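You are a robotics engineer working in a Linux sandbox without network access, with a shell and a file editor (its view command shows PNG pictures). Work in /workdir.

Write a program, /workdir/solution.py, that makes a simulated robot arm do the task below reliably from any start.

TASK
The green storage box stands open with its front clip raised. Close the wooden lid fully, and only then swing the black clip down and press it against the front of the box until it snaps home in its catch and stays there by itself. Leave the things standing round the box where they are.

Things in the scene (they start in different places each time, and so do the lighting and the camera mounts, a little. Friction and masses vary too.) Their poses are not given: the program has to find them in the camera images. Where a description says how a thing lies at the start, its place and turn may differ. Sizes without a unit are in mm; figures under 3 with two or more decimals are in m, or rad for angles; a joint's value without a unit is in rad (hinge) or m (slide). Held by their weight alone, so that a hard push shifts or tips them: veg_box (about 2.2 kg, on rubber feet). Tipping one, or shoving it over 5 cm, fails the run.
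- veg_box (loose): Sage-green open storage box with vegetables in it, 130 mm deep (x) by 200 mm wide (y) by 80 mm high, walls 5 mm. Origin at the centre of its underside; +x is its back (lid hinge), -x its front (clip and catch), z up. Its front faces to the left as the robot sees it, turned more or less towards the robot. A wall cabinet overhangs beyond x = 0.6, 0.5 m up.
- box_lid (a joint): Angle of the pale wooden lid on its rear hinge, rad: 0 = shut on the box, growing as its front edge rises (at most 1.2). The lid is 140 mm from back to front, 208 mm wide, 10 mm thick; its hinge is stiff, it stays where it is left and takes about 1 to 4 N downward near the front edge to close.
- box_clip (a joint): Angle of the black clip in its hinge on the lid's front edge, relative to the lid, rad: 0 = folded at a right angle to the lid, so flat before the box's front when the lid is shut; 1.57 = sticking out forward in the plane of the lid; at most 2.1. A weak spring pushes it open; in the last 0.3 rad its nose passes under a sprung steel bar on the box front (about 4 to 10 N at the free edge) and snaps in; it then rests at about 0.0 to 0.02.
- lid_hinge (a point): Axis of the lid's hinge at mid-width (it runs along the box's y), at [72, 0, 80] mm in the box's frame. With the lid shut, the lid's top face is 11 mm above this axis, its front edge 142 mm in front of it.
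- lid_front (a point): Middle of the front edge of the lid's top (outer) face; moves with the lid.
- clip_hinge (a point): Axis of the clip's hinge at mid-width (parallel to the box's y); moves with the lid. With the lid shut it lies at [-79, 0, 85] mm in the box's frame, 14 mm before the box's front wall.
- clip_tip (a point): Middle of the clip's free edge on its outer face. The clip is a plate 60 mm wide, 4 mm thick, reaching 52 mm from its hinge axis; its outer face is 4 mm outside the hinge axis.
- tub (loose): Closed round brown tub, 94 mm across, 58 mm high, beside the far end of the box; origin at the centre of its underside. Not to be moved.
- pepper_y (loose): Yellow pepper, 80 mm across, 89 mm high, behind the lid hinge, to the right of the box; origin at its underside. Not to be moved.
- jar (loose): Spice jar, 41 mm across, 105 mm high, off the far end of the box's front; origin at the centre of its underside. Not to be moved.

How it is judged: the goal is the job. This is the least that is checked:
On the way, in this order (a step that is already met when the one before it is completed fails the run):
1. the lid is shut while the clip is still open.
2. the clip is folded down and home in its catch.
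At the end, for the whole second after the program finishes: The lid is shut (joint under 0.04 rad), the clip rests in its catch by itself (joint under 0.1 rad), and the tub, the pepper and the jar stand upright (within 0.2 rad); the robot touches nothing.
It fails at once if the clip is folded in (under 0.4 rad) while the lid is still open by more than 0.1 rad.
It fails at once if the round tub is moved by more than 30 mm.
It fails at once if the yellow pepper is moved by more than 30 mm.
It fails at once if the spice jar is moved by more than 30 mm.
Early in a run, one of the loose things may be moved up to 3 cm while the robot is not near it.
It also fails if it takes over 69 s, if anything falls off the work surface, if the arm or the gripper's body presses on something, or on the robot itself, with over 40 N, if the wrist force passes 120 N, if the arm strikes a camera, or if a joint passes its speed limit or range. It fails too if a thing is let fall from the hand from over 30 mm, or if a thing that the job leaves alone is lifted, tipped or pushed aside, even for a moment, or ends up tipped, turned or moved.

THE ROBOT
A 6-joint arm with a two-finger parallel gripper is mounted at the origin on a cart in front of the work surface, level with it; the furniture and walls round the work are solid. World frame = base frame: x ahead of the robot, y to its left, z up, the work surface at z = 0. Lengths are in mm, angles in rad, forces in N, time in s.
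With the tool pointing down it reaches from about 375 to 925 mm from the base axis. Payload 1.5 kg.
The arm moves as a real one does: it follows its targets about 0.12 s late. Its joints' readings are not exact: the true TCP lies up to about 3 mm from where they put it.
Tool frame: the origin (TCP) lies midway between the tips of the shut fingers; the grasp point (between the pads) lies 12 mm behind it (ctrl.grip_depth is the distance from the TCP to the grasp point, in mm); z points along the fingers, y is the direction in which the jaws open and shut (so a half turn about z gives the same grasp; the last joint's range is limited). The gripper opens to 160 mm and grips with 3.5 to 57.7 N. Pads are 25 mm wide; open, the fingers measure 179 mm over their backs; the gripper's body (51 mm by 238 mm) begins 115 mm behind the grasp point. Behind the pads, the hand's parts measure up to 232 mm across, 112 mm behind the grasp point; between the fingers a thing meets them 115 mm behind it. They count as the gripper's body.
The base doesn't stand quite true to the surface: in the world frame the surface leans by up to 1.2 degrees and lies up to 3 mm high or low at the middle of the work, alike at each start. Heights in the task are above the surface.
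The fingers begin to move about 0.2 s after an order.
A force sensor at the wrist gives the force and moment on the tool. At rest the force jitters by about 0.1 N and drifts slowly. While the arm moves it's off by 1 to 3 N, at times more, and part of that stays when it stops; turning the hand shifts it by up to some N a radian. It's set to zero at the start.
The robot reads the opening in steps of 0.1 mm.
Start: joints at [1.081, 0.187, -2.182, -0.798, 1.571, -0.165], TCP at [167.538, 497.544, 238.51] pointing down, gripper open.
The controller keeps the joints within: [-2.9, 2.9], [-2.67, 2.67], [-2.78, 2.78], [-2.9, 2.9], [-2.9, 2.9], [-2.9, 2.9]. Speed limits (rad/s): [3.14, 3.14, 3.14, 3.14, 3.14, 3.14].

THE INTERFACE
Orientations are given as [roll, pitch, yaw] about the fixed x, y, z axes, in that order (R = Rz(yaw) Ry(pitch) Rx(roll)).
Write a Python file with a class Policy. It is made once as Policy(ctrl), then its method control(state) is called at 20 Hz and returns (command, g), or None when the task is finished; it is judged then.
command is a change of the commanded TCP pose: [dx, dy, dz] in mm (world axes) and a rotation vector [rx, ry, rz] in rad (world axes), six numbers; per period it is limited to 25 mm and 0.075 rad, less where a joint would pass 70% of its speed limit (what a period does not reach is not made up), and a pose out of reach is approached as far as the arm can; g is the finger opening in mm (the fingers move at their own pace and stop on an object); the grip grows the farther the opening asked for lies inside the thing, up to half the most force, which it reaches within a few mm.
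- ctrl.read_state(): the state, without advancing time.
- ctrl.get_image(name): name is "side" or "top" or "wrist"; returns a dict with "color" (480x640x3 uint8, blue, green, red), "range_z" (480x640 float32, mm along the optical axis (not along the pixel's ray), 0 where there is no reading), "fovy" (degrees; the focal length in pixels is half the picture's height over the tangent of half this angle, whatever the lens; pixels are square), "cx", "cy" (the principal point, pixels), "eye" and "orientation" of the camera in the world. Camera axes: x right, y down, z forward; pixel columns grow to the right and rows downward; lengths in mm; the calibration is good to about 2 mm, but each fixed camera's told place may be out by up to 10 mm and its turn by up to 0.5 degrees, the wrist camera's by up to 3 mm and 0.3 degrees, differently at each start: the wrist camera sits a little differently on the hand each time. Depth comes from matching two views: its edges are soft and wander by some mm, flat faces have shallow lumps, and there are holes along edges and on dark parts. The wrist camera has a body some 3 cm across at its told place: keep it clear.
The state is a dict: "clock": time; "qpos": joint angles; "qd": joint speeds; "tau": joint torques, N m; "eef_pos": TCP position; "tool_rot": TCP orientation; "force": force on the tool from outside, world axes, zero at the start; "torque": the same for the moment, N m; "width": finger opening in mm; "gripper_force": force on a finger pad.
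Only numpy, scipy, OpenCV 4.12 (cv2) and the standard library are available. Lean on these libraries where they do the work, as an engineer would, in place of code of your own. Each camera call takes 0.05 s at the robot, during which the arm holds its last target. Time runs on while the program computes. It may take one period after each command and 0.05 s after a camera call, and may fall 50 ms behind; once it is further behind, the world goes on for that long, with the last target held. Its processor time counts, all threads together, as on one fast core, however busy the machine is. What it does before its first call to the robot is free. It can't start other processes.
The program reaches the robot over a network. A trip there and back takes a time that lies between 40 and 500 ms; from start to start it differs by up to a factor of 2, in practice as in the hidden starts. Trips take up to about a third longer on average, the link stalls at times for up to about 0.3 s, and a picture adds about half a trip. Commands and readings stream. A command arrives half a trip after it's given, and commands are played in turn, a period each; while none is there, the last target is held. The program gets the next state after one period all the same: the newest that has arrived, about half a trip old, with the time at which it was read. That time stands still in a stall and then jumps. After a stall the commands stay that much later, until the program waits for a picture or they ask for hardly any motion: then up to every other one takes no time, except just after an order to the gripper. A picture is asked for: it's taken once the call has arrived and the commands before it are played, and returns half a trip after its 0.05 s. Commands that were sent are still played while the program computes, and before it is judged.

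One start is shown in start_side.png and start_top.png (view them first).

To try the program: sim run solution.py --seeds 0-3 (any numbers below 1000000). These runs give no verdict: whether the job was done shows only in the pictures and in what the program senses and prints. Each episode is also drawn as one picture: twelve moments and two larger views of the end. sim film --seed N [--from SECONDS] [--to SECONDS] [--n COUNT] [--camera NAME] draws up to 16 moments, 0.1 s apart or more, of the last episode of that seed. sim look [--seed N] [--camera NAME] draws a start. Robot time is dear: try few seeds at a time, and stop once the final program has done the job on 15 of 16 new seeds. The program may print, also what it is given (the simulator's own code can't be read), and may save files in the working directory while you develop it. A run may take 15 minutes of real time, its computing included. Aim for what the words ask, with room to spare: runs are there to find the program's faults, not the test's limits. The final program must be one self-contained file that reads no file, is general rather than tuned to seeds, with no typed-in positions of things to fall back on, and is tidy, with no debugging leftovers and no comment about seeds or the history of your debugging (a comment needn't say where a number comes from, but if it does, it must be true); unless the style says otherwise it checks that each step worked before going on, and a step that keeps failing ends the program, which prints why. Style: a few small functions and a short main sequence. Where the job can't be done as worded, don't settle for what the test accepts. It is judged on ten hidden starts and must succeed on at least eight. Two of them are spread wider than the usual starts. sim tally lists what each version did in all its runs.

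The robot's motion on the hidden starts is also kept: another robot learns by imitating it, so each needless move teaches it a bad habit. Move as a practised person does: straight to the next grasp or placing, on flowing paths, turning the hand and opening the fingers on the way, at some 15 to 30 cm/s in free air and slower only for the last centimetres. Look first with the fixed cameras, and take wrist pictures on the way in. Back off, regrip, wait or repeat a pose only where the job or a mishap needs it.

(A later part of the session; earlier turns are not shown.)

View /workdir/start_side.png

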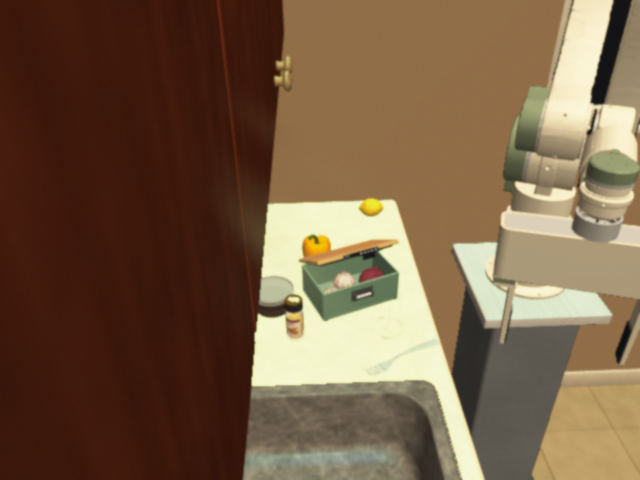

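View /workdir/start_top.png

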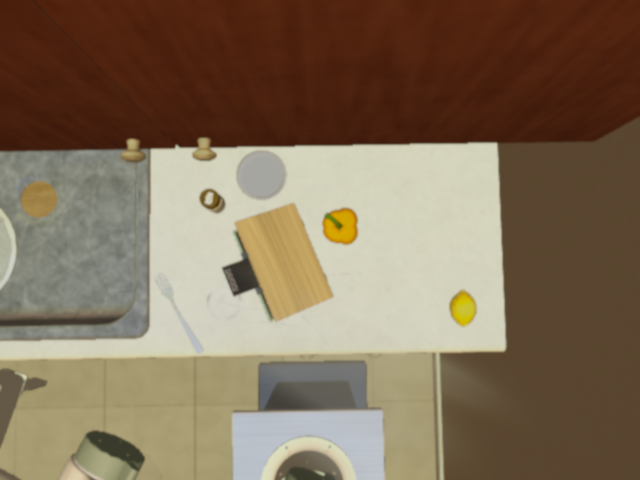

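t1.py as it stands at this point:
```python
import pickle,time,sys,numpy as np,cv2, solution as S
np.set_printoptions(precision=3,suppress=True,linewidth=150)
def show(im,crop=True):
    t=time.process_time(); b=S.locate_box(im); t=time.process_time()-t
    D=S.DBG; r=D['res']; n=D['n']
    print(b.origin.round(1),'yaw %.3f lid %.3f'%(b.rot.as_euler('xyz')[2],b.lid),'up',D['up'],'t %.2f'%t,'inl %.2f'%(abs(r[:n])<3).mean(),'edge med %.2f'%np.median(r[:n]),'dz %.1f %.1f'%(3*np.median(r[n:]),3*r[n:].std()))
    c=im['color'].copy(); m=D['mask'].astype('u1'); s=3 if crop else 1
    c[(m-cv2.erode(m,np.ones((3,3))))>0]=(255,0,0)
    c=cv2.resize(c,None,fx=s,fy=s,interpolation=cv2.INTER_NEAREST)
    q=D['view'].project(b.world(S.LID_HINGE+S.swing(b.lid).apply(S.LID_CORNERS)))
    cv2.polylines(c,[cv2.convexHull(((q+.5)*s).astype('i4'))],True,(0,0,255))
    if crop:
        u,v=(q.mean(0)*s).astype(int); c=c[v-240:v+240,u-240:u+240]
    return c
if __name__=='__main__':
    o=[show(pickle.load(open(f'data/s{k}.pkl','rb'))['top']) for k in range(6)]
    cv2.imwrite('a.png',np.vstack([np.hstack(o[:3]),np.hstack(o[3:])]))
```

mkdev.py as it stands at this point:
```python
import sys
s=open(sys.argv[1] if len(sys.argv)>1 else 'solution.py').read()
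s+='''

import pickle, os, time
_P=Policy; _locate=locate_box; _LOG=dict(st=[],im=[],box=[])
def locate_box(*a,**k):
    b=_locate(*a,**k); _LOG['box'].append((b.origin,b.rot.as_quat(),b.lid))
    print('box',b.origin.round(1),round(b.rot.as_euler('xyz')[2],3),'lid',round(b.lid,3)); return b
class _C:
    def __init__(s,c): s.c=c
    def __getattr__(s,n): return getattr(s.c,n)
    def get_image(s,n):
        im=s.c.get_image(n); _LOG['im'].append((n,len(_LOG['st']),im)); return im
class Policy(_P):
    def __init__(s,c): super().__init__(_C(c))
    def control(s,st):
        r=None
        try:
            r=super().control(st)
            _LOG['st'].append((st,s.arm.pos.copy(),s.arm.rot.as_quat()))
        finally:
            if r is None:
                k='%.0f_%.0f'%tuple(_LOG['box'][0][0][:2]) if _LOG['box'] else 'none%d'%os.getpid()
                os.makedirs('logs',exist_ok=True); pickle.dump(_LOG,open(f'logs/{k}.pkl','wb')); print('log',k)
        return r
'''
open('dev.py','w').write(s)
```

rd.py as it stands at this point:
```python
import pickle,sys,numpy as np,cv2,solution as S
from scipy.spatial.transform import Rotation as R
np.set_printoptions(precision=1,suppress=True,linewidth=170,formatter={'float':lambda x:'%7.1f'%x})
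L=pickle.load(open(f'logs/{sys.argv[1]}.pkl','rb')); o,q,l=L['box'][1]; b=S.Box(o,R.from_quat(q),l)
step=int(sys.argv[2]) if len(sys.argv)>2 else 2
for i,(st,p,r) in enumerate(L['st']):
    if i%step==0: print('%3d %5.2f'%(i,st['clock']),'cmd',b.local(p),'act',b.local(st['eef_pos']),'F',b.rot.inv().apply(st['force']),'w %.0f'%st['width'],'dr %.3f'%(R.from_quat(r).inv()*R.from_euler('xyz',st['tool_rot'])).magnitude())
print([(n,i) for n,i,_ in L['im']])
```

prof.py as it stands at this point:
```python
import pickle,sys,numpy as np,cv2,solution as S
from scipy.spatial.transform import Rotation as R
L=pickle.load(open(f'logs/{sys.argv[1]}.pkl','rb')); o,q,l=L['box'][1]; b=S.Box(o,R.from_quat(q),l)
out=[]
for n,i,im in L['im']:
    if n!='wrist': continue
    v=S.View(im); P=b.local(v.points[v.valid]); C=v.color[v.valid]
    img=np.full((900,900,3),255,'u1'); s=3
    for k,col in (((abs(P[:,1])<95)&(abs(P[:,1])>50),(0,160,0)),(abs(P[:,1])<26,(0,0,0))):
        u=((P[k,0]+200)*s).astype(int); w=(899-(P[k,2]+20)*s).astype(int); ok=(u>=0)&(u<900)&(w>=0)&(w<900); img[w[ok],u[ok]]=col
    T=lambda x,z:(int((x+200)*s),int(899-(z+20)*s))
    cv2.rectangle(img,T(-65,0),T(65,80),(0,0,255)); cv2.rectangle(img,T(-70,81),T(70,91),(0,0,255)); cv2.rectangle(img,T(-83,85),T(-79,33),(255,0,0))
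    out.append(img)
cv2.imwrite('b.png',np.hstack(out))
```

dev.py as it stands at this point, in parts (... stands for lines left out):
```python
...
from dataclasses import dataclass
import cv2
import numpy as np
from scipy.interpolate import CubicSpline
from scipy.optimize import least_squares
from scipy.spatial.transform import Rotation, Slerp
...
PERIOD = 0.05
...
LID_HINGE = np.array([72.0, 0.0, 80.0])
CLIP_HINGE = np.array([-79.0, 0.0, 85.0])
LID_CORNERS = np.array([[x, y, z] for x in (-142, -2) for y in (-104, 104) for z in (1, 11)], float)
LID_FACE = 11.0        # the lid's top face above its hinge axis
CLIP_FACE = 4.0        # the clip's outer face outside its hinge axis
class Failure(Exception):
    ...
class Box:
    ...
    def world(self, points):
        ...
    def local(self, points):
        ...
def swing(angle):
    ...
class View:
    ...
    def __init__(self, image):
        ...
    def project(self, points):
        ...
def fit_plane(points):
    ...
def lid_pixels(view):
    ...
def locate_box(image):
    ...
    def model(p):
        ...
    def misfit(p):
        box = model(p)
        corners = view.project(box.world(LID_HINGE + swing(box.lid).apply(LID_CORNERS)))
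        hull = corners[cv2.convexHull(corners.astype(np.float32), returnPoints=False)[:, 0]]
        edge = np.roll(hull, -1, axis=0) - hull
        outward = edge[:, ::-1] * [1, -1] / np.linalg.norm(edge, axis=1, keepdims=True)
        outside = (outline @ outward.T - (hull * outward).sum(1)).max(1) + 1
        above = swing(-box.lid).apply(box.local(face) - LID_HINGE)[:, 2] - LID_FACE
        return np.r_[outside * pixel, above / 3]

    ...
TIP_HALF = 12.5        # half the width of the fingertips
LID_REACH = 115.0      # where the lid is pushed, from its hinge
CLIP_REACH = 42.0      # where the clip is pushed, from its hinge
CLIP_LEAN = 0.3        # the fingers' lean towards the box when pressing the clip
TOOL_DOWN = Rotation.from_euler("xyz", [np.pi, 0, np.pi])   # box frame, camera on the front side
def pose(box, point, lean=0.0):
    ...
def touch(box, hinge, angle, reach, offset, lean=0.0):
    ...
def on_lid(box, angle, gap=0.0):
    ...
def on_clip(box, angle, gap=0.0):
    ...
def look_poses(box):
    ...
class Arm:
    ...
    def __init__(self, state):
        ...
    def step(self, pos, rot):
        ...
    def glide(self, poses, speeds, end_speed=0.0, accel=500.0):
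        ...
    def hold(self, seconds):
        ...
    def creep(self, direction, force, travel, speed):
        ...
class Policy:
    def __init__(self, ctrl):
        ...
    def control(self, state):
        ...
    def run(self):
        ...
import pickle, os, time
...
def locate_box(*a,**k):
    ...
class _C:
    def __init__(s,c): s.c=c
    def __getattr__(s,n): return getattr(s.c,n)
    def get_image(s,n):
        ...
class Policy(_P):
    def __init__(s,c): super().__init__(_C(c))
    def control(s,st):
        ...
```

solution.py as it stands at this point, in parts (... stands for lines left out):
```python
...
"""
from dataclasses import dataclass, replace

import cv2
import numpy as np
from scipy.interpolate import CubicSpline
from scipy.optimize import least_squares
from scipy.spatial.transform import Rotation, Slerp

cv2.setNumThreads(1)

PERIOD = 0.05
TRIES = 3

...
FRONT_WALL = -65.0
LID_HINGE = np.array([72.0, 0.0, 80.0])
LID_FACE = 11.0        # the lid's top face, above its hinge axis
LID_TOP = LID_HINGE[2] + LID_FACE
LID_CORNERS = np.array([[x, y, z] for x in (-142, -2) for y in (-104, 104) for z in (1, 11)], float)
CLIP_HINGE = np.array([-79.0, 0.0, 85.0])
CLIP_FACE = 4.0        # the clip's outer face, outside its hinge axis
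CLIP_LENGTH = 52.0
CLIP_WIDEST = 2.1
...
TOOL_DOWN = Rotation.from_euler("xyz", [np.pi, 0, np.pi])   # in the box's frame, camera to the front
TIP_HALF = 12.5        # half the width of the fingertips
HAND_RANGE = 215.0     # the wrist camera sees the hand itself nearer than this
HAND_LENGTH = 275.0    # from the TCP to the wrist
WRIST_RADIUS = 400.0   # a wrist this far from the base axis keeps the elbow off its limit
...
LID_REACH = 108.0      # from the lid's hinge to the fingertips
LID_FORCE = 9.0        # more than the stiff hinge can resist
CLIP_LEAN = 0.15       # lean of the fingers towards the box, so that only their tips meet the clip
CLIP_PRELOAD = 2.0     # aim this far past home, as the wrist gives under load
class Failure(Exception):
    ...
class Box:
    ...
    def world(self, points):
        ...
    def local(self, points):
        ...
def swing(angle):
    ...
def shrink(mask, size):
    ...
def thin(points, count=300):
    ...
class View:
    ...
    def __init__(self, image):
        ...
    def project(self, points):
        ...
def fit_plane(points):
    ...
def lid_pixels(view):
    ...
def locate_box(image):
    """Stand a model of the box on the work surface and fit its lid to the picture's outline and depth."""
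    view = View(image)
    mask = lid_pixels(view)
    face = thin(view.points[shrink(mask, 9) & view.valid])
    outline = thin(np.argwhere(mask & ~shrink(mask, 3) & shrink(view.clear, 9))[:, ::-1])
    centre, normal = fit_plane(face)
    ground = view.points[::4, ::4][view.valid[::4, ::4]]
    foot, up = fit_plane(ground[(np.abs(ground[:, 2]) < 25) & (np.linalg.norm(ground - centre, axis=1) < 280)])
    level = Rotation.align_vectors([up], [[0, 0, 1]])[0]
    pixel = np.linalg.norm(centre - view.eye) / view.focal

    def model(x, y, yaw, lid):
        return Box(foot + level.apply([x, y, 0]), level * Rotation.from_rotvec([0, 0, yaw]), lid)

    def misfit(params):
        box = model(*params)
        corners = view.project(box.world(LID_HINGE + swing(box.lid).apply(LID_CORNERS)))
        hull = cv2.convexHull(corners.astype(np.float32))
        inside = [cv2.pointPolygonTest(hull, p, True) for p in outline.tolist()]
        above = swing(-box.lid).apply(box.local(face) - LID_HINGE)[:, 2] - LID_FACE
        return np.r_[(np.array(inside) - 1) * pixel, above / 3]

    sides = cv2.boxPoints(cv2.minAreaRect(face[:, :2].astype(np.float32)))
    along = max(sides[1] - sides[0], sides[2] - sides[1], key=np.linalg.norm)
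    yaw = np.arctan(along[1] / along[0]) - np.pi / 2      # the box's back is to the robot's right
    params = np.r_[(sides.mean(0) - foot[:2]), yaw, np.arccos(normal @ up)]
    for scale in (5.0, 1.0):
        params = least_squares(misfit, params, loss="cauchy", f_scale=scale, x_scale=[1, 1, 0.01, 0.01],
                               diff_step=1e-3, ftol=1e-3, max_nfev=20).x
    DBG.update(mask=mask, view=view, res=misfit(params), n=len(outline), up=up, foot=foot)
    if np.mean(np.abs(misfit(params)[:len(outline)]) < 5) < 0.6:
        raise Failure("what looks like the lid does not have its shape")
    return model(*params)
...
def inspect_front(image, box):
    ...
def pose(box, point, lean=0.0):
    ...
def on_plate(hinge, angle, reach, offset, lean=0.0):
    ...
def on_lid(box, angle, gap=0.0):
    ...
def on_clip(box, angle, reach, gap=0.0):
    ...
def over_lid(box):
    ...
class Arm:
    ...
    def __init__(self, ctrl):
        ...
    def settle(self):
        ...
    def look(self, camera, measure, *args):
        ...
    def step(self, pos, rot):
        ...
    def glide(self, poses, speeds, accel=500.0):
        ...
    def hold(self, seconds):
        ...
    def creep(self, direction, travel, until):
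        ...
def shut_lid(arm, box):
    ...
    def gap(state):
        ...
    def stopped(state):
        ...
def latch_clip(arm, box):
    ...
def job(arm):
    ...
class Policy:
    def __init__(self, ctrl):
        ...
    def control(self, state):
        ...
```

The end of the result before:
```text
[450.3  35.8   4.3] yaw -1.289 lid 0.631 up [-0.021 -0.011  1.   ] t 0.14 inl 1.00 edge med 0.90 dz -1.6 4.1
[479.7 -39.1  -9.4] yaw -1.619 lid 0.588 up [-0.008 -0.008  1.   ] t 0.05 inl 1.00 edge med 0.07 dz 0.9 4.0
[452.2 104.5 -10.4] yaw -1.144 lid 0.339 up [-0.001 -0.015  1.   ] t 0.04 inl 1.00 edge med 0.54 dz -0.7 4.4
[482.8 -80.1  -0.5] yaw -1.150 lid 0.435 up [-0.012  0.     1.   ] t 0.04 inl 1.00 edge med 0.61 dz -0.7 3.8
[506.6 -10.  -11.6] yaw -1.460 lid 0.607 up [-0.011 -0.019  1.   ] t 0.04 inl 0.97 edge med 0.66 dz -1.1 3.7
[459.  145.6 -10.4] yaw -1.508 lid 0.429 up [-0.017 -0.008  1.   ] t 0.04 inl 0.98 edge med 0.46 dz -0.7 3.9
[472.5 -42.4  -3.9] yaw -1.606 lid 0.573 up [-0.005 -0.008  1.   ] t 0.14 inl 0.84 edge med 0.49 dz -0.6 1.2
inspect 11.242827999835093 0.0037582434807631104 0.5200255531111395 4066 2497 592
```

```bash
cd /workdir; python3 - <<'E'
s=open('solution.py').read()
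s=s.replace("""        hull = cv2.convexHull(corners.astype(np.float32))
        inside = [cv2.pointPolygonTest(hull, p, True) for p in outline.tolist()]
""","""        edges = ConvexHull(corners).equations
        outside = (outline @ edges[:, :2].T + edges[:, 2]).max(1) + 1     # the outline lies a pixel inside
""").replace("np.r_[(np.array(inside) - 1) * pixel, above / 3]","np.r_[outside * pixel, above / 3]")
s=s.replace("diff_step=1e-3, ftol=1e-3,","ftol=1e-4,").replace("(5.0, 1.0)","(6.0, 2.0)")
s=s.replace("from scipy.spatial.transform","from scipy.spatial import ConvexHull\nfrom scipy.spatial.transform")
open('solution.py','w').write(s)
E
python3 t1.py; python3 mkdev.py; sim run dev.py --seeds 0-1
```

```text
[450.2  35.6   4.3] yaw -1.289 lid 0.629 up [-0.021 -0.011  1.   ] t 0.13 inl 1.00 edge med -0.94 dz -1.5 4.1
[479.7 -39.1  -9.4] yaw -1.618 lid 0.588 up [-0.008 -0.008  1.   ] t 0.04 inl 1.00 edge med -0.08 dz 0.9 4.0
[452.2 104.5 -10.4] yaw -1.144 lid 0.339 up [-0.001 -0.015  1.   ] t 0.04 inl 1.00 edge med -0.54 dz -0.7 4.4
[482.8 -80.1  -0.5] yaw -1.150 lid 0.435 up [-0.012  0.     1.   ] t 0.04 inl 1.00 edge med -0.61 dz -0.7 3.8
[506.6 -10.  -11.6] yaw -1.460 lid 0.607 up [-0.011 -0.019  1.   ] t 0.04 inl 0.98 edge med -0.68 dz -1.2 3.7
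[459.1 145.6 -10.4] yaw -1.508 lid 0.425 up [-0.017 -0.008  1.   ] t 0.04 inl 0.98 edge med -0.49 dz -0.5 3.9
seed 0: ran (11.47 s, 0.12 s of it while the program computed)
  peaks (forces smoothed over 0.04 s; joint_speed as a share of its limit): {'wrist_N': 25.04, 'joint_speed': 0.26}
  printed:
    box [479.7 -39.1  -9.4] -1.618 lid 0.588
    lag 0.4083 [ 0.001  0.001 -0.     0.001 -0.     0.001]
    box [474.8 -43.   -3.9] -1.605 lid 0.568
    lag 0.41670000000000007 [ 0.002  0.003  0.004  0.002  0.007 -0.011]
    gap 0.04180003251823905
    inspect 0.12413699822084823 0.005125010241751183 0.008908865939059887 3262 7845 256
    lag 0.41659999999999897 [-0.004  0.009  0.005  0.036  0.009 -0.003]
    Done: the lid is shut and the clip is home.
    log 480_-39
seed 1: ran (10.17 s, 0.12 s of it while the program computed)
  peaks (forces smoothed over 0.04 s; joint_speed as a share of its limit): {'wrist_N': 25.23, 'joint_speed': 0.35}
  printed:
    box [452.2 104.5 -10.4] -1.144 lid 0.339
    lag 0.3667 [-0.001  0.001 -0.     0.001 -0.001 -0.001]
    box [460.9  84.2  -3.9] -1.133 lid 0.317
    lag 0.39159999999999995 [ 0.002  0.005 -0.001 -0.005  0.007 -0.024]
    gap 0.7998780058247377
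    inspect -3.8615417295002317 0.012042531766776622 -0.009639905580022673 3230 8665 423
    lag 0.375 [-0.004  0.011  0.01   0.047  0.009 -0.003]
    Done: the lid is shut and the clip is home.
    log 452_104
seed 0 drawn, picture: /workdir/pics/film_9_0.png
seed 1 drawn, picture: /workdir/pics/film_9_1.png
2 run
```

View /workdir/pics/film_9_1.png

```bash
cd /workdir; python3 rd.py 480_-39 1 | sed -n '88,200p'; python3 rd.py 452_104 1 | sed -n '100,165p'; python3 prof.py 452_104;  python3 - <<'E'
import pickle,cv2,numpy as np,t1
L=pickle.load(open('logs/452_104.pkl','rb'))
o=[t1.show(L['im'][1][2],False),L['im'][2][2]['color']]
cv2.imwrite('a.png',np.vstack([cv2.resize(np.hstack(o),(1800,675)),cv2.imread('b.png')]))
E
```

View /workdir/a.png

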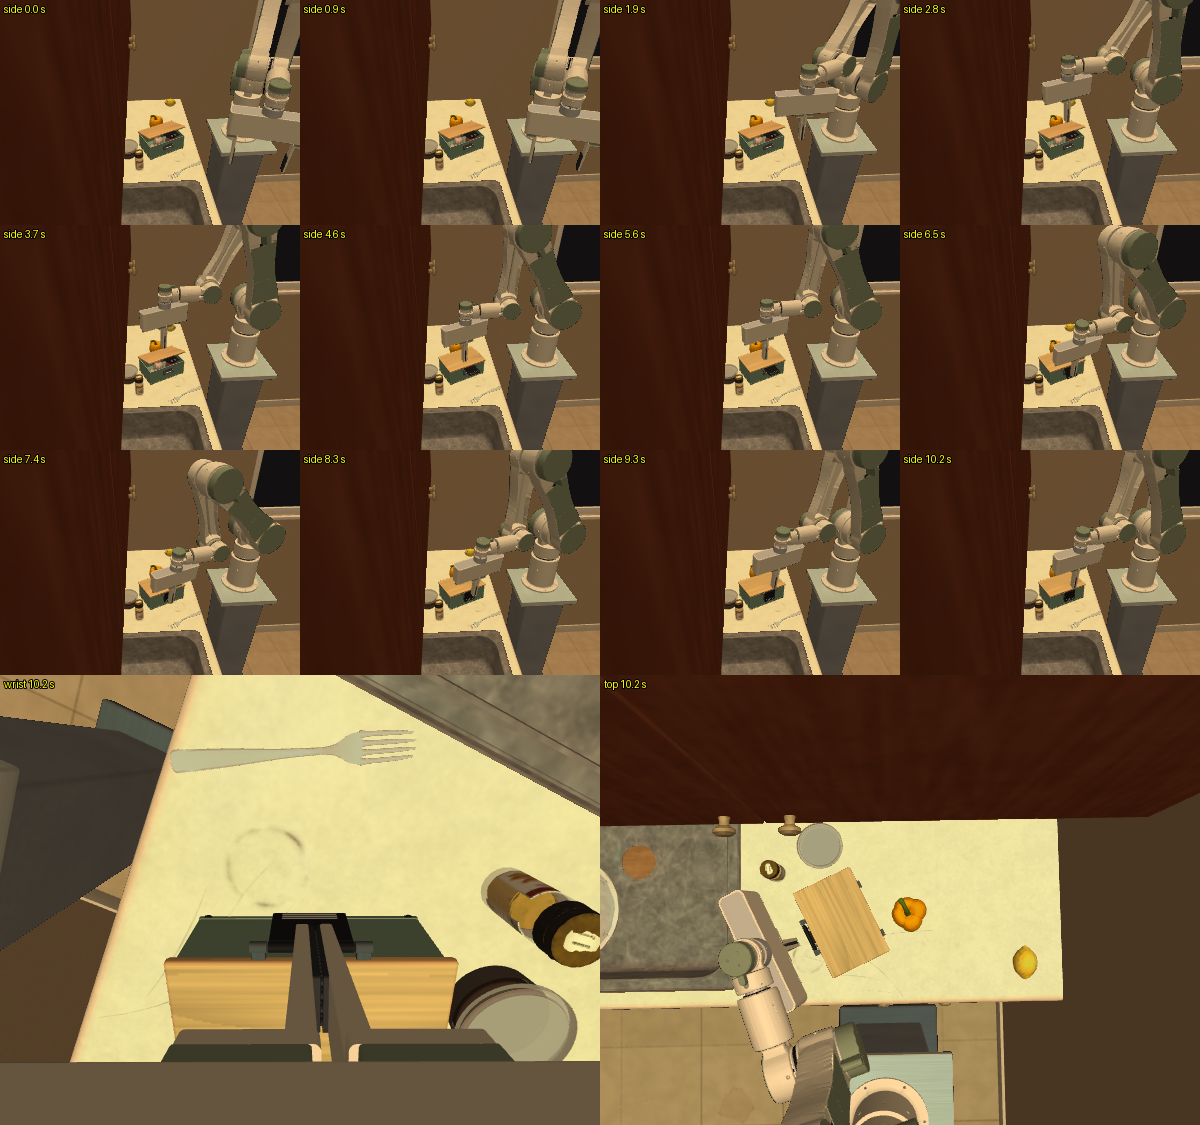

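```text
 87  5.17 cmd [  -36.0     0.0    92.3] act [  -28.9     2.1   114.2] F [    1.5    -0.3     0.4] w 0 dr 0.002
 88  5.24 cmd [  -36.0     0.0    92.2] act [  -30.4     2.1   108.9] F [    1.0    -0.4     0.9] w 0 dr 0.002
 89  5.28 cmd [  -36.0     0.0    92.0] act [  -31.2     2.2   105.7] F [    0.8    -0.5     0.7] w 0 dr 0.002
 90  5.34 cmd [  -36.0     0.0    91.9] act [  -32.1     2.2   101.3] F [    0.5    -1.0     1.2] w 0 dr 0.002
 91  5.37 cmd [  -36.0     0.0    91.7] act [  -32.5     2.2    99.4] F [    0.5    -0.7     1.0] w 0 dr 0.002
 92  5.43 cmd [  -36.0     0.0    91.6] act [  -33.3     2.0    95.0] F [    0.7     0.3     0.2] w 0 dr 0.002
 93  5.48 cmd [  -36.0     0.0    91.4] act [  -34.1     1.4    92.8] F [    0.4     0.0     0.0] w 0 dr 0.002
 94  5.54 cmd [  -36.0     0.0    91.3] act [  -34.6     0.9    91.7] F [    0.4    -0.1    -0.1] w 0 dr 0.002
 95  5.58 cmd [  -36.0     0.0    91.1] act [  -34.9     0.8    91.7] F [    0.2    -0.5    -0.1] w 0 dr 0.002
 96  5.62 cmd [  -36.0     0.0    90.9] act [  -35.2     0.8    91.8] F [   -0.3    -0.8     0.0] w 0 dr 0.001
 97  5.69 cmd [  -36.0     0.0    90.8] act [  -35.4     0.9    92.0] F [    0.1    -0.5    -0.0] w 0 dr 0.000
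 98  5.72 cmd [  -36.0     0.0    90.6] act [  -35.4     0.9    92.0] F [    0.2    -0.4     0.0] w 0 dr 0.001
 99  5.78 cmd [  -36.0     0.0    90.5] act [  -35.5     1.0    92.2] F [    0.1    -0.4     0.1] w 0 dr 0.001
100  5.84 cmd [  -36.0     0.0    90.3] act [  -35.5     1.0    92.1] F [    0.0    -0.2    -0.0] w 0 dr 0.001
101  5.89 cmd [  -36.0     0.0    90.2] act [  -35.6     0.9    91.9] F [    0.0    -0.5     0.0] w 0 dr 0.001
102  5.92 cmd [  -36.0     0.0    90.0] act [  -35.6     0.9    91.7] F [   -0.1    -0.2     0.1] w 0 dr 0.001
103  5.99 cmd [  -36.0     0.0    89.8] act [  -35.6     0.9    91.5] F [   -0.3    -0.5     0.7] w 0 dr 0.001
104  6.03 cmd [  -36.0     0.0    89.7] act [  -35.6     0.9    91.3] F [   -0.2    -0.5     0.8] w 0 dr 0.001
105  6.09 cmd [  -36.0     0.0    89.5] act [  -35.6     0.9    91.2] F [   -0.4    -2.0     3.6] w 0 dr 0.001
106  6.14 cmd [  -36.0     0.0    89.4] act [  -35.6     0.9    91.1] F [   -0.6    -3.6     6.6] w 0 dr 0.002
107  6.19 cmd [  -36.0     0.0    89.2] act [  -35.6     1.0    91.1] F [   -0.7    -4.7     8.6] w 0 dr 0.002
108  6.23 cmd [  -35.9     0.0    90.0] act [  -35.6     1.0    91.0] F [   -0.8    -5.7    10.6] w 0 dr 0.002
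109  6.29 cmd [  -35.7     0.0    91.8] act [  -35.6     1.0    91.0] F [   -0.9    -7.0    12.8] w 0 dr 0.003
110  6.34 cmd [  -35.5     0.0    94.9] act [  -35.6     1.0    91.0] F [   -1.3    -7.9    14.6] w 0 dr 0.003
111  6.38 cmd [  -35.4     0.0    99.2] act [  -35.6     1.0    91.0] F [   -1.5    -8.5    15.8] w 0 dr 0.003
112  6.43 cmd [  -36.2    -0.0   103.6] act [  -35.6     1.1    90.9] F [   -1.5   -10.0    18.3] w 0 dr 0.004
113  6.49 cmd [  -37.9    -0.0   107.2] act [  -35.6     1.1    90.9] F [   -1.8   -11.2    20.4] w 0 dr 0.012
114  6.53 cmd [  -40.7    -0.0   110.4] act [  -35.6     1.1    90.9] F [   -1.8   -12.2    22.3] w 0 dr 0.022
115  6.58 cmd [  -44.7    -0.0   113.0] act [  -35.7     1.1    90.9] F [   -1.9   -12.2    22.3] w 0 dr 0.034
116  6.64 cmd [  -49.9    -0.0   115.0] act [  -35.7     1.0    91.0] F [   -0.9    -6.1    13.2] w 0 dr 0.046
117  6.69 cmd [  -56.4    -0.0   116.3] act [  -35.7     0.3    91.3] F [   -0.1     1.5    -0.5] w 0 dr 0.060
118  6.74 cmd [  -64.3    -0.0   116.6] act [  -36.1    -1.9    92.4] F [   -0.1    -1.8    -1.8] w 0 dr 0.076
119  6.79 cmd [  -73.3    -0.0   115.9] act [  -36.2    -1.9    96.2] F [   -0.4    -0.9    -1.3] w 0 dr 0.092
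120  6.84 cmd [  -82.6    -0.0   114.0] act [  -35.3    -0.8   101.4] F [    1.9    -0.5     0.2] w 0 dr 0.102
121  6.89 cmd [  -91.4    -0.0   111.1] act [  -36.6     0.5   106.5] F [    1.2    -0.1     1.5] w 0 dr 0.110
122  6.94 cmd [  -98.9    -0.0   107.5] act [  -39.4     1.1   110.4] F [    0.8    -0.4     0.8] w 0 dr 0.115
123  6.97 cmd [ -104.8     0.0   103.5] act [  -41.8     1.2   112.4] F [    0.9    -0.4     0.8] w 0 dr 0.120
124  7.03 cmd [ -109.5     0.0    99.1] act [  -46.7     1.0   114.7] F [    1.2    -0.4     0.2] w 0 dr 0.109
125  7.09 cmd [ -113.3     0.0    94.0] act [  -54.9     0.9   116.6] F [    0.5    -1.0     0.7] w 0 dr 0.092
126  7.12 cmd [ -116.2     0.0    88.2] act [  -59.8     0.9   117.1] F [    0.7    -0.8     1.2] w 0 dr 0.082
127  7.19 cmd [ -118.0    -0.0    81.7] act [  -71.3     1.1   117.0] F [    0.1    -0.6     0.9] w 0 dr 0.063
128  7.23 cmd [ -118.6    -0.0    74.8] act [  -79.0     1.5   116.2] F [   -0.9    -0.3     0.7] w 0 dr 0.050
129  7.28 cmd [ -118.2     0.0    68.6] act [  -88.1     1.3   113.6] F [   -0.4    -0.1     0.3] w 0 dr 0.035
130  7.33 cmd [ -116.9     0.0    62.9] act [  -96.4     0.7   110.0] F [   -0.8    -0.4    -0.2] w 0 dr 0.021
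131  7.38 cmd [ -115.0    -0.0    58.1] act [ -102.7     0.6   106.7] F [   -1.7    -0.1    -0.1] w 0 dr 0.013
132  7.43 cmd [ -112.8    -0.0    54.3] act [ -109.4     0.7   101.7] F [   -1.4    -0.5     0.2] w 0 dr 0.008
133  7.48 cmd [ -110.4    -0.0    50.8] act [ -113.4     0.8    96.9] F [   -1.0    -0.4     0.2] w 0 dr 0.006
134  7.53 cmd [ -108.5    -0.0    48.2] act [ -116.5     0.9    91.4] F [   -1.1    -0.4     0.2] w 0 dr 0.006
135  7.59 cmd [ -107.3     0.0    46.6] act [ -118.6     1.1    84.2] F [   -0.6    -0.4     0.2] w 0 dr 0.005
136  7.63 cmd [ -106.5     0.0    45.4] act [ -119.1     1.1    78.7] F [   -0.2    -0.6     0.5] w 0 dr 0.004
137  7.69 cmd [ -105.6     0.0    44.2] act [ -119.0     1.0    70.9] F [   -0.3    -0.8     0.6] w 0 dr 0.003
138  7.73 cmd [ -104.7     0.0    43.0] act [ -118.7     1.0    65.8] F [   -1.2    -0.7     0.2] w 0 dr 0.004
139  7.78 cmd [ -103.8     0.0    41.9] act [ -117.7     1.1    61.3] F [   -1.1    -0.6     0.1] w 0 dr 0.004
140  7.83 cmd [ -102.8     0.0    40.8] act [ -115.8     1.2    56.8] F [   -0.6    -0.4    -0.0] w 0 dr 0.004
141  7.89 cmd [ -101.8    -0.0    39.8] act [ -112.9     1.2    51.9] F [   -0.7    -0.1     0.3] w 0 dr 0.004
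142  7.93 cmd [ -100.9    -0.0    39.0] act [ -111.1     1.1    49.5] F [   -0.9    -0.3     0.1] w 0 dr 0.003
143  7.98 cmd [  -99.9    -0.0    38.2] act [ -109.2     0.9    47.3] F [    0.0    -0.8     0.0] w 0 dr 0.002
144  8.04 cmd [  -98.9    -0.0    37.5] act [ -107.6     1.0    45.8] F [   -0.8    -0.6     0.2] w 0 dr 0.002
145  8.08 cmd [  -97.9    -0.0    36.8] act [ -107.0     1.1    45.0] F [   -2.2    -1.0     2.1] w 0 dr 0.003
146  8.14 cmd [  -96.9    -0.0    36.2] act [ -106.8     1.6    44.2] F [   -4.5    -3.0     6.2] w 0 dr 0.006
147  8.19 cmd [  -95.8    -0.0    35.5] act [ -106.7     1.9    43.4] F [   -7.1    -3.6     9.3] w 0 dr 0.009
148  8.24 cmd [  -94.8    -0.0    34.9] act [ -106.7     2.3    42.6] F [   -9.3    -3.6    10.2] w 0 dr 0.012
149  8.28 cmd [  -93.9    -0.0    34.4] act [ -106.4     2.5    42.1] F [   -9.3    -4.1    12.1] w 0 dr 0.013
150  8.34 cmd [  -93.4    -0.0    34.0] act [ -103.8     2.5    40.9] F [   -3.8    -0.9     4.9] w 0 dr 0.009
151  8.39 cmd [  -93.4    -0.0    34.0] act [ -100.7     2.2    39.7] F [   -0.6     0.2     1.2] w 0 dr 0.004
152  8.42 cmd [  -93.4    -0.0    34.0] act [  -99.6     1.9    39.1] F [   -0.1    -0.1     0.6] w 0 dr 0.003
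153  8.47 cmd [  -93.4    -0.0    34.0] act [  -98.2     0.9    37.6] F [   -0.2    -0.7    -0.3] w 0 dr 0.001
154  8.53 cmd [  -93.4    -0.0    34.0] act [  -97.5     0.9    36.6] F [   -2.8    -0.8     1.7] w 0 dr 0.002
155  8.58 cmd [  -93.4    -0.0    34.0] act [  -97.4     1.0    36.1] F [   -4.6    -1.3     3.1] w 0 dr 0.004
156  8.64 cmd [  -93.8    -0.0    34.5] act [  -97.1     1.3    35.4] F [   -6.5    -2.0     5.6] w 0 dr 0.007
157  8.68 cmd [  -95.1    -0.0    35.7] act [  -97.0     1.4    35.1] F [   -8.0    -2.2     6.6] w 0 dr 0.009
158  8.73 cmd [  -97.3    -0.0    37.9] act [  -96.9     1.5    34.7] F [   -9.1    -1.9     7.7] w 0 dr 0.011
159  8.78 cmd [ -100.3    -0.0    40.9] act [  -96.9     1.6    34.6] F [   -9.5    -2.4     8.1] w 0 dr 0.012
160  8.82 cmd [ -104.0    -0.0    44.8] act [  -96.9     1.6    34.6] F [   -9.4    -2.7     8.0] w 0 dr 0.012
161  8.89 cmd [ -108.2     0.0    49.7] act [  -96.9     1.6    34.6] F [   -9.4    -2.6     8.0] w 0 dr 0.012
162  8.94 cmd [ -112.5     0.0    55.8] act [  -96.9     1.6    34.6] F [   -9.4    -2.4     7.8] w 0 dr 0.012
163  8.97 cmd [ -116.0     0.0    62.9] act [  -96.9     1.6    34.6] F [   -9.2    -2.5     7.8] w 0 dr 0.012
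164  9.02 cmd [ -118.7     0.0    70.8] act [  -96.9     1.5    34.7] F [   -9.3    -2.2     7.3] w 0 dr 0.012
165  9.09 cmd [ -120.4    -0.0    79.8] act [  -97.2     1.0    35.1] F [   -6.1     3.4    -3.0] w 0 dr 0.010
166  9.13 cmd [ -121.0     0.0    89.4] act [  -97.3     0.0    35.9] F [   -3.8     2.4    -3.3] w 0 dr 0.007
167  9.19 cmd [ -120.8     0.0    99.3] act [  -97.8    -1.5    38.5] F [    1.2    -0.7    -1.3] w 0 dr 0.007
168  9.24 cmd [ -120.0     0.0   108.6] act [ -100.5    -1.8    42.2] F [    0.5    -0.6    -1.3] w 0 dr 0.008
169  9.27 cmd [ -119.0     0.0   116.8] act [ -102.5    -1.7    44.5] F [    0.4     0.0    -0.7] w 0 dr 0.008
170  9.34 cmd [ -117.9     0.0   123.9] act [ -108.8    -1.6    53.0] F [   -0.5     0.0    -1.1] w 0 dr 0.007
171  9.38 cmd [ -116.9     0.0   129.7] act [ -111.9    -1.5    58.6] F [   -0.2    -0.5    -0.8] w 0 dr 0.007
172  9.43 cmd [ -116.1     0.0   134.2] act [ -115.0    -1.5    66.3] F [   -1.0    -0.5    -0.3] w 0 dr 0.006
173  9.45 cmd [ -115.5     0.0   137.4] act [ -115.8    -1.5    69.1] F [   -0.7    -0.3    -0.4] w 0 dr 0.006
174  9.54 cmd [ -115.1    -0.0   139.4] act [ -118.3    -1.5    85.9] F [   -0.6    -0.4    -1.4] w 0 dr 0.006
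175  9.59 cmd [ -115.0     0.0   140.0] act [ -118.4    -1.2    95.9] F [   -0.1     0.4     0.2] w 0 dr 0.005
176  9.64 cmd [ -114.1    -0.6   139.4] act [ -118.3    -0.8   105.7] F [    0.7     0.7     0.6] w 0 dr 0.002
[('top', 0), ('wrist', 56), ('wrist', 176)]
 99  5.72 cmd [ -104.9    -0.0   104.2] act [  -44.1     1.8   114.7] F [    0.4     0.9     0.5] w 0 dr 0.114
100  5.79 cmd [ -109.6    -0.0    99.8] act [  -51.8     1.3   116.7] F [    0.2     0.7    -0.0] w 0 dr 0.098
101  5.84 cmd [ -113.4    -0.0    94.6] act [  -58.9     1.0   117.4] F [    0.6     0.6     0.4] w 0 dr 0.084
102  5.88 cmd [ -116.2    -0.0    88.8] act [  -65.7     1.1   117.7] F [   -0.0     0.4     0.1] w 0 dr 0.072
103  5.93 cmd [ -118.0     0.0    82.3] act [  -74.6     1.6   117.3] F [   -0.2     0.8     0.8] w 0 dr 0.057
104  5.99 cmd [ -118.6     0.0    75.4] act [  -85.3     1.8   115.1] F [   -0.7    -0.2     0.9] w 0 dr 0.039
105  6.04 cmd [ -118.2    -0.0    69.2] act [  -94.0     1.6   111.9] F [   -0.9     0.6     0.9] w 0 dr 0.025
106  6.09 cmd [ -116.8    -0.0    63.5] act [ -101.7     1.5   107.9] F [   -2.1     0.9     0.3] w 0 dr 0.015
107  6.14 cmd [ -115.0     0.0    59.0] act [ -108.0     1.3   103.5] F [   -2.3     0.8     0.3] w 0 dr 0.010
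108  6.19 cmd [ -112.8     0.0    55.2] act [ -112.3     1.5    98.9] F [   -1.8     0.8     0.3] w 0 dr 0.008
109  6.23 cmd [ -110.4     0.0    51.6] act [ -115.2     1.7    94.7] F [   -1.8     0.7     0.6] w 0 dr 0.007
110  6.28 cmd [ -108.5     0.0    49.0] act [ -117.7     2.0    88.9] F [   -1.3     0.6     0.4] w 0 dr 0.007
111  6.34 cmd [ -107.3    -0.0    47.4] act [ -118.8     2.1    81.5] F [   -0.3     0.1     1.0] w 0 dr 0.007
112  6.39 cmd [ -106.5    -0.0    46.2] act [ -119.1     1.9    74.7] F [   -1.2     0.8     1.5] w 0 dr 0.006
113  6.43 cmd [ -105.6    -0.0    45.0] act [ -119.0     1.4    69.2] F [   -1.0     1.5     1.2] w 0 dr 0.005
114  6.49 cmd [ -104.7    -0.0    43.8] act [ -118.1     0.6    62.2] F [   -0.9     0.8     0.2] w 0 dr 0.005
115  6.53 cmd [ -103.8    -0.0    42.7] act [ -116.9     0.3    58.9] F [   -0.8     0.6     0.5] w 0 dr 0.005
116  6.59 cmd [ -102.8    -0.0    41.6] act [ -114.1     0.3    53.6] F [   -1.0     0.5     0.6] w 0 dr 0.005
117  6.64 cmd [ -101.8     0.0    40.6] act [ -111.9     0.3    50.4] F [   -0.9     0.6     0.6] w 0 dr 0.005
118  6.67 cmd [ -100.9     0.0    39.8] act [ -111.2     0.5    48.8] F [   -3.7    -0.8     4.9] w 0 dr 0.005
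119  6.74 cmd [  -99.9     0.0    39.0] act [ -111.0     1.2    47.2] F [   -8.3    -4.1    13.1] w 0 dr 0.010
120  6.79 cmd [  -98.9     0.0    38.3] act [ -110.7     1.6    46.3] F [  -10.1    -4.2    14.1] w 0 dr 0.012
121  6.82 cmd [  -97.9     0.0    37.6] act [ -110.1     1.7    45.9] F [   -9.3    -1.6     9.0] w 0 dr 0.012
122  6.89 cmd [  -96.9     0.0    36.9] act [ -106.2     1.6    44.1] F [   -1.6     0.7     2.3] w 0 dr 0.006
123  6.93 cmd [  -95.8     0.0    36.3] act [ -104.9     1.4    43.0] F [   -1.7     0.8     1.0] w 0 dr 0.004
124  6.99 cmd [  -94.8     0.0    35.6] act [ -103.1     0.9    41.4] F [   -0.2     0.6     0.3] w 0 dr 0.003
125  7.03 cmd [  -93.9     0.0    35.1] act [ -102.7     0.9    40.5] F [   -2.8     0.6     2.1] w 0 dr 0.003
126  7.08 cmd [  -93.4     0.0    34.8] act [ -102.5     1.1    39.7] F [   -4.9    -0.3     4.8] w 0 dr 0.006
127  7.14 cmd [  -93.4     0.0    34.8] act [ -102.2     1.3    38.9] F [   -8.1    -1.0     7.8] w 0 dr 0.009
128  7.19 cmd [  -93.4     0.0    34.8] act [ -102.1     1.5    38.3] F [  -10.3    -1.8     9.8] w 0 dr 0.011
129  7.24 cmd [  -93.4     0.0    34.8] act [ -101.9     1.8    37.7] F [  -11.9    -2.1    11.4] w 0 dr 0.014
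130  7.28 cmd [  -93.4     0.0    34.8] act [ -101.8     2.0    37.2] F [  -13.2    -2.5    13.0] w 0 dr 0.016
131  7.34 cmd [  -93.4     0.0    34.8] act [ -101.7     2.3    36.6] F [  -15.6    -2.9    14.9] w 0 dr 0.019
132  7.39 cmd [  -93.8    -0.0    35.2] act [ -101.5     2.5    36.1] F [  -16.7    -3.0    15.6] w 0 dr 0.022
133  7.42 cmd [  -95.1     0.0    36.5] act [ -101.5     2.6    35.8] F [  -18.1    -3.5    17.3] w 0 dr 0.023
134  7.49 cmd [  -97.3    -0.0    38.6] act [ -101.4     2.7    35.5] F [  -18.7    -3.1    16.9] w 0 dr 0.025
135  7.53 cmd [ -100.3     0.0    41.6] act [ -101.4     2.7    35.4] F [  -19.0    -3.2    17.0] w 0 dr 0.025
136  7.59 cmd [ -104.0    -0.0    45.5] act [ -101.4     2.7    35.4] F [  -18.8    -3.2    16.8] w 0 dr 0.025
137  7.63 cmd [ -108.2    -0.0    50.5] act [ -101.4     2.7    35.4] F [  -19.0    -3.1    17.0] w 0 dr 0.025
138  7.69 cmd [ -112.5    -0.0    56.6] act [ -101.4     2.7    35.4] F [  -18.9    -3.3    16.8] w 0 dr 0.025
139  7.73 cmd [ -116.0    -0.0    63.6] act [ -101.4     2.7    35.4] F [  -18.9    -3.0    16.6] w 0 dr 0.025
140  7.78 cmd [ -118.7    -0.0    71.6] act [ -101.5     2.6    35.6] F [  -16.8    -1.2    11.9] w 0 dr 0.024
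141  7.83 cmd [ -120.4    -0.0    80.5] act [ -101.9     2.1    36.1] F [  -12.6     4.0    -0.0] w 0 dr 0.022
142  7.89 cmd [ -121.0    -0.0    90.1] act [ -101.6     1.0    37.7] F [   -6.1     4.5    -5.3] w 0 dr 0.013
143  7.94 cmd [ -120.8    -0.0   100.0] act [ -101.7    -0.1    40.8] F [   -1.4     0.9    -2.0] w 0 dr 0.005
144  7.98 cmd [ -120.0    -0.0   109.4] act [ -102.8    -0.2    44.6] F [    1.0     0.3     0.1] w 0 dr 0.005
145  8.04 cmd [ -119.0    -0.0   117.6] act [ -107.6     0.0    50.9] F [   -0.7     0.3    -0.7] w 0 dr 0.004
146  8.08 cmd [ -117.9    -0.0   124.6] act [ -111.0    -0.2    56.0] F [   -1.0     0.3    -0.5] w 0 dr 0.004
147  8.14 cmd [ -116.9    -0.0   130.4] act [ -114.9    -0.2    64.5] F [   -1.0     1.0    -0.2] w 0 dr 0.004
148  8.19 cmd [ -116.1    -0.0   135.0] act [ -117.5    -0.2    72.9] F [   -1.9     0.9    -1.1] w 0 dr 0.004
149  8.22 cmd [ -115.5    -0.0   138.2] act [ -118.5    -0.2    78.9] F [   -1.5     0.7    -0.6] w 0 dr 0.003
150  8.29 cmd [ -115.1    -0.0   140.1] act [ -119.4    -0.7    91.7] F [   -1.5    -0.0     0.5] w 0 dr 0.004
151  8.32 cmd [ -115.0    -0.0   140.8] act [ -119.4    -0.9    96.6] F [   -0.9    -0.2    -0.1] w 0 dr 0.003
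152  8.38 cmd [ -114.5    -0.3   140.6] act [ -119.1    -0.4   109.6] F [   -1.2     0.6     1.2] w 0 dr 0.001
[('top', 0), ('wrist', 45), ('wrist', 152)]
[460.9  84.2  -3.9] yaw -1.133 lid 0.317 up [-0.008 -0.007  1.   ] t 0.14 inl 1.00 edge med -0.44 dz 1.1 1.0
```

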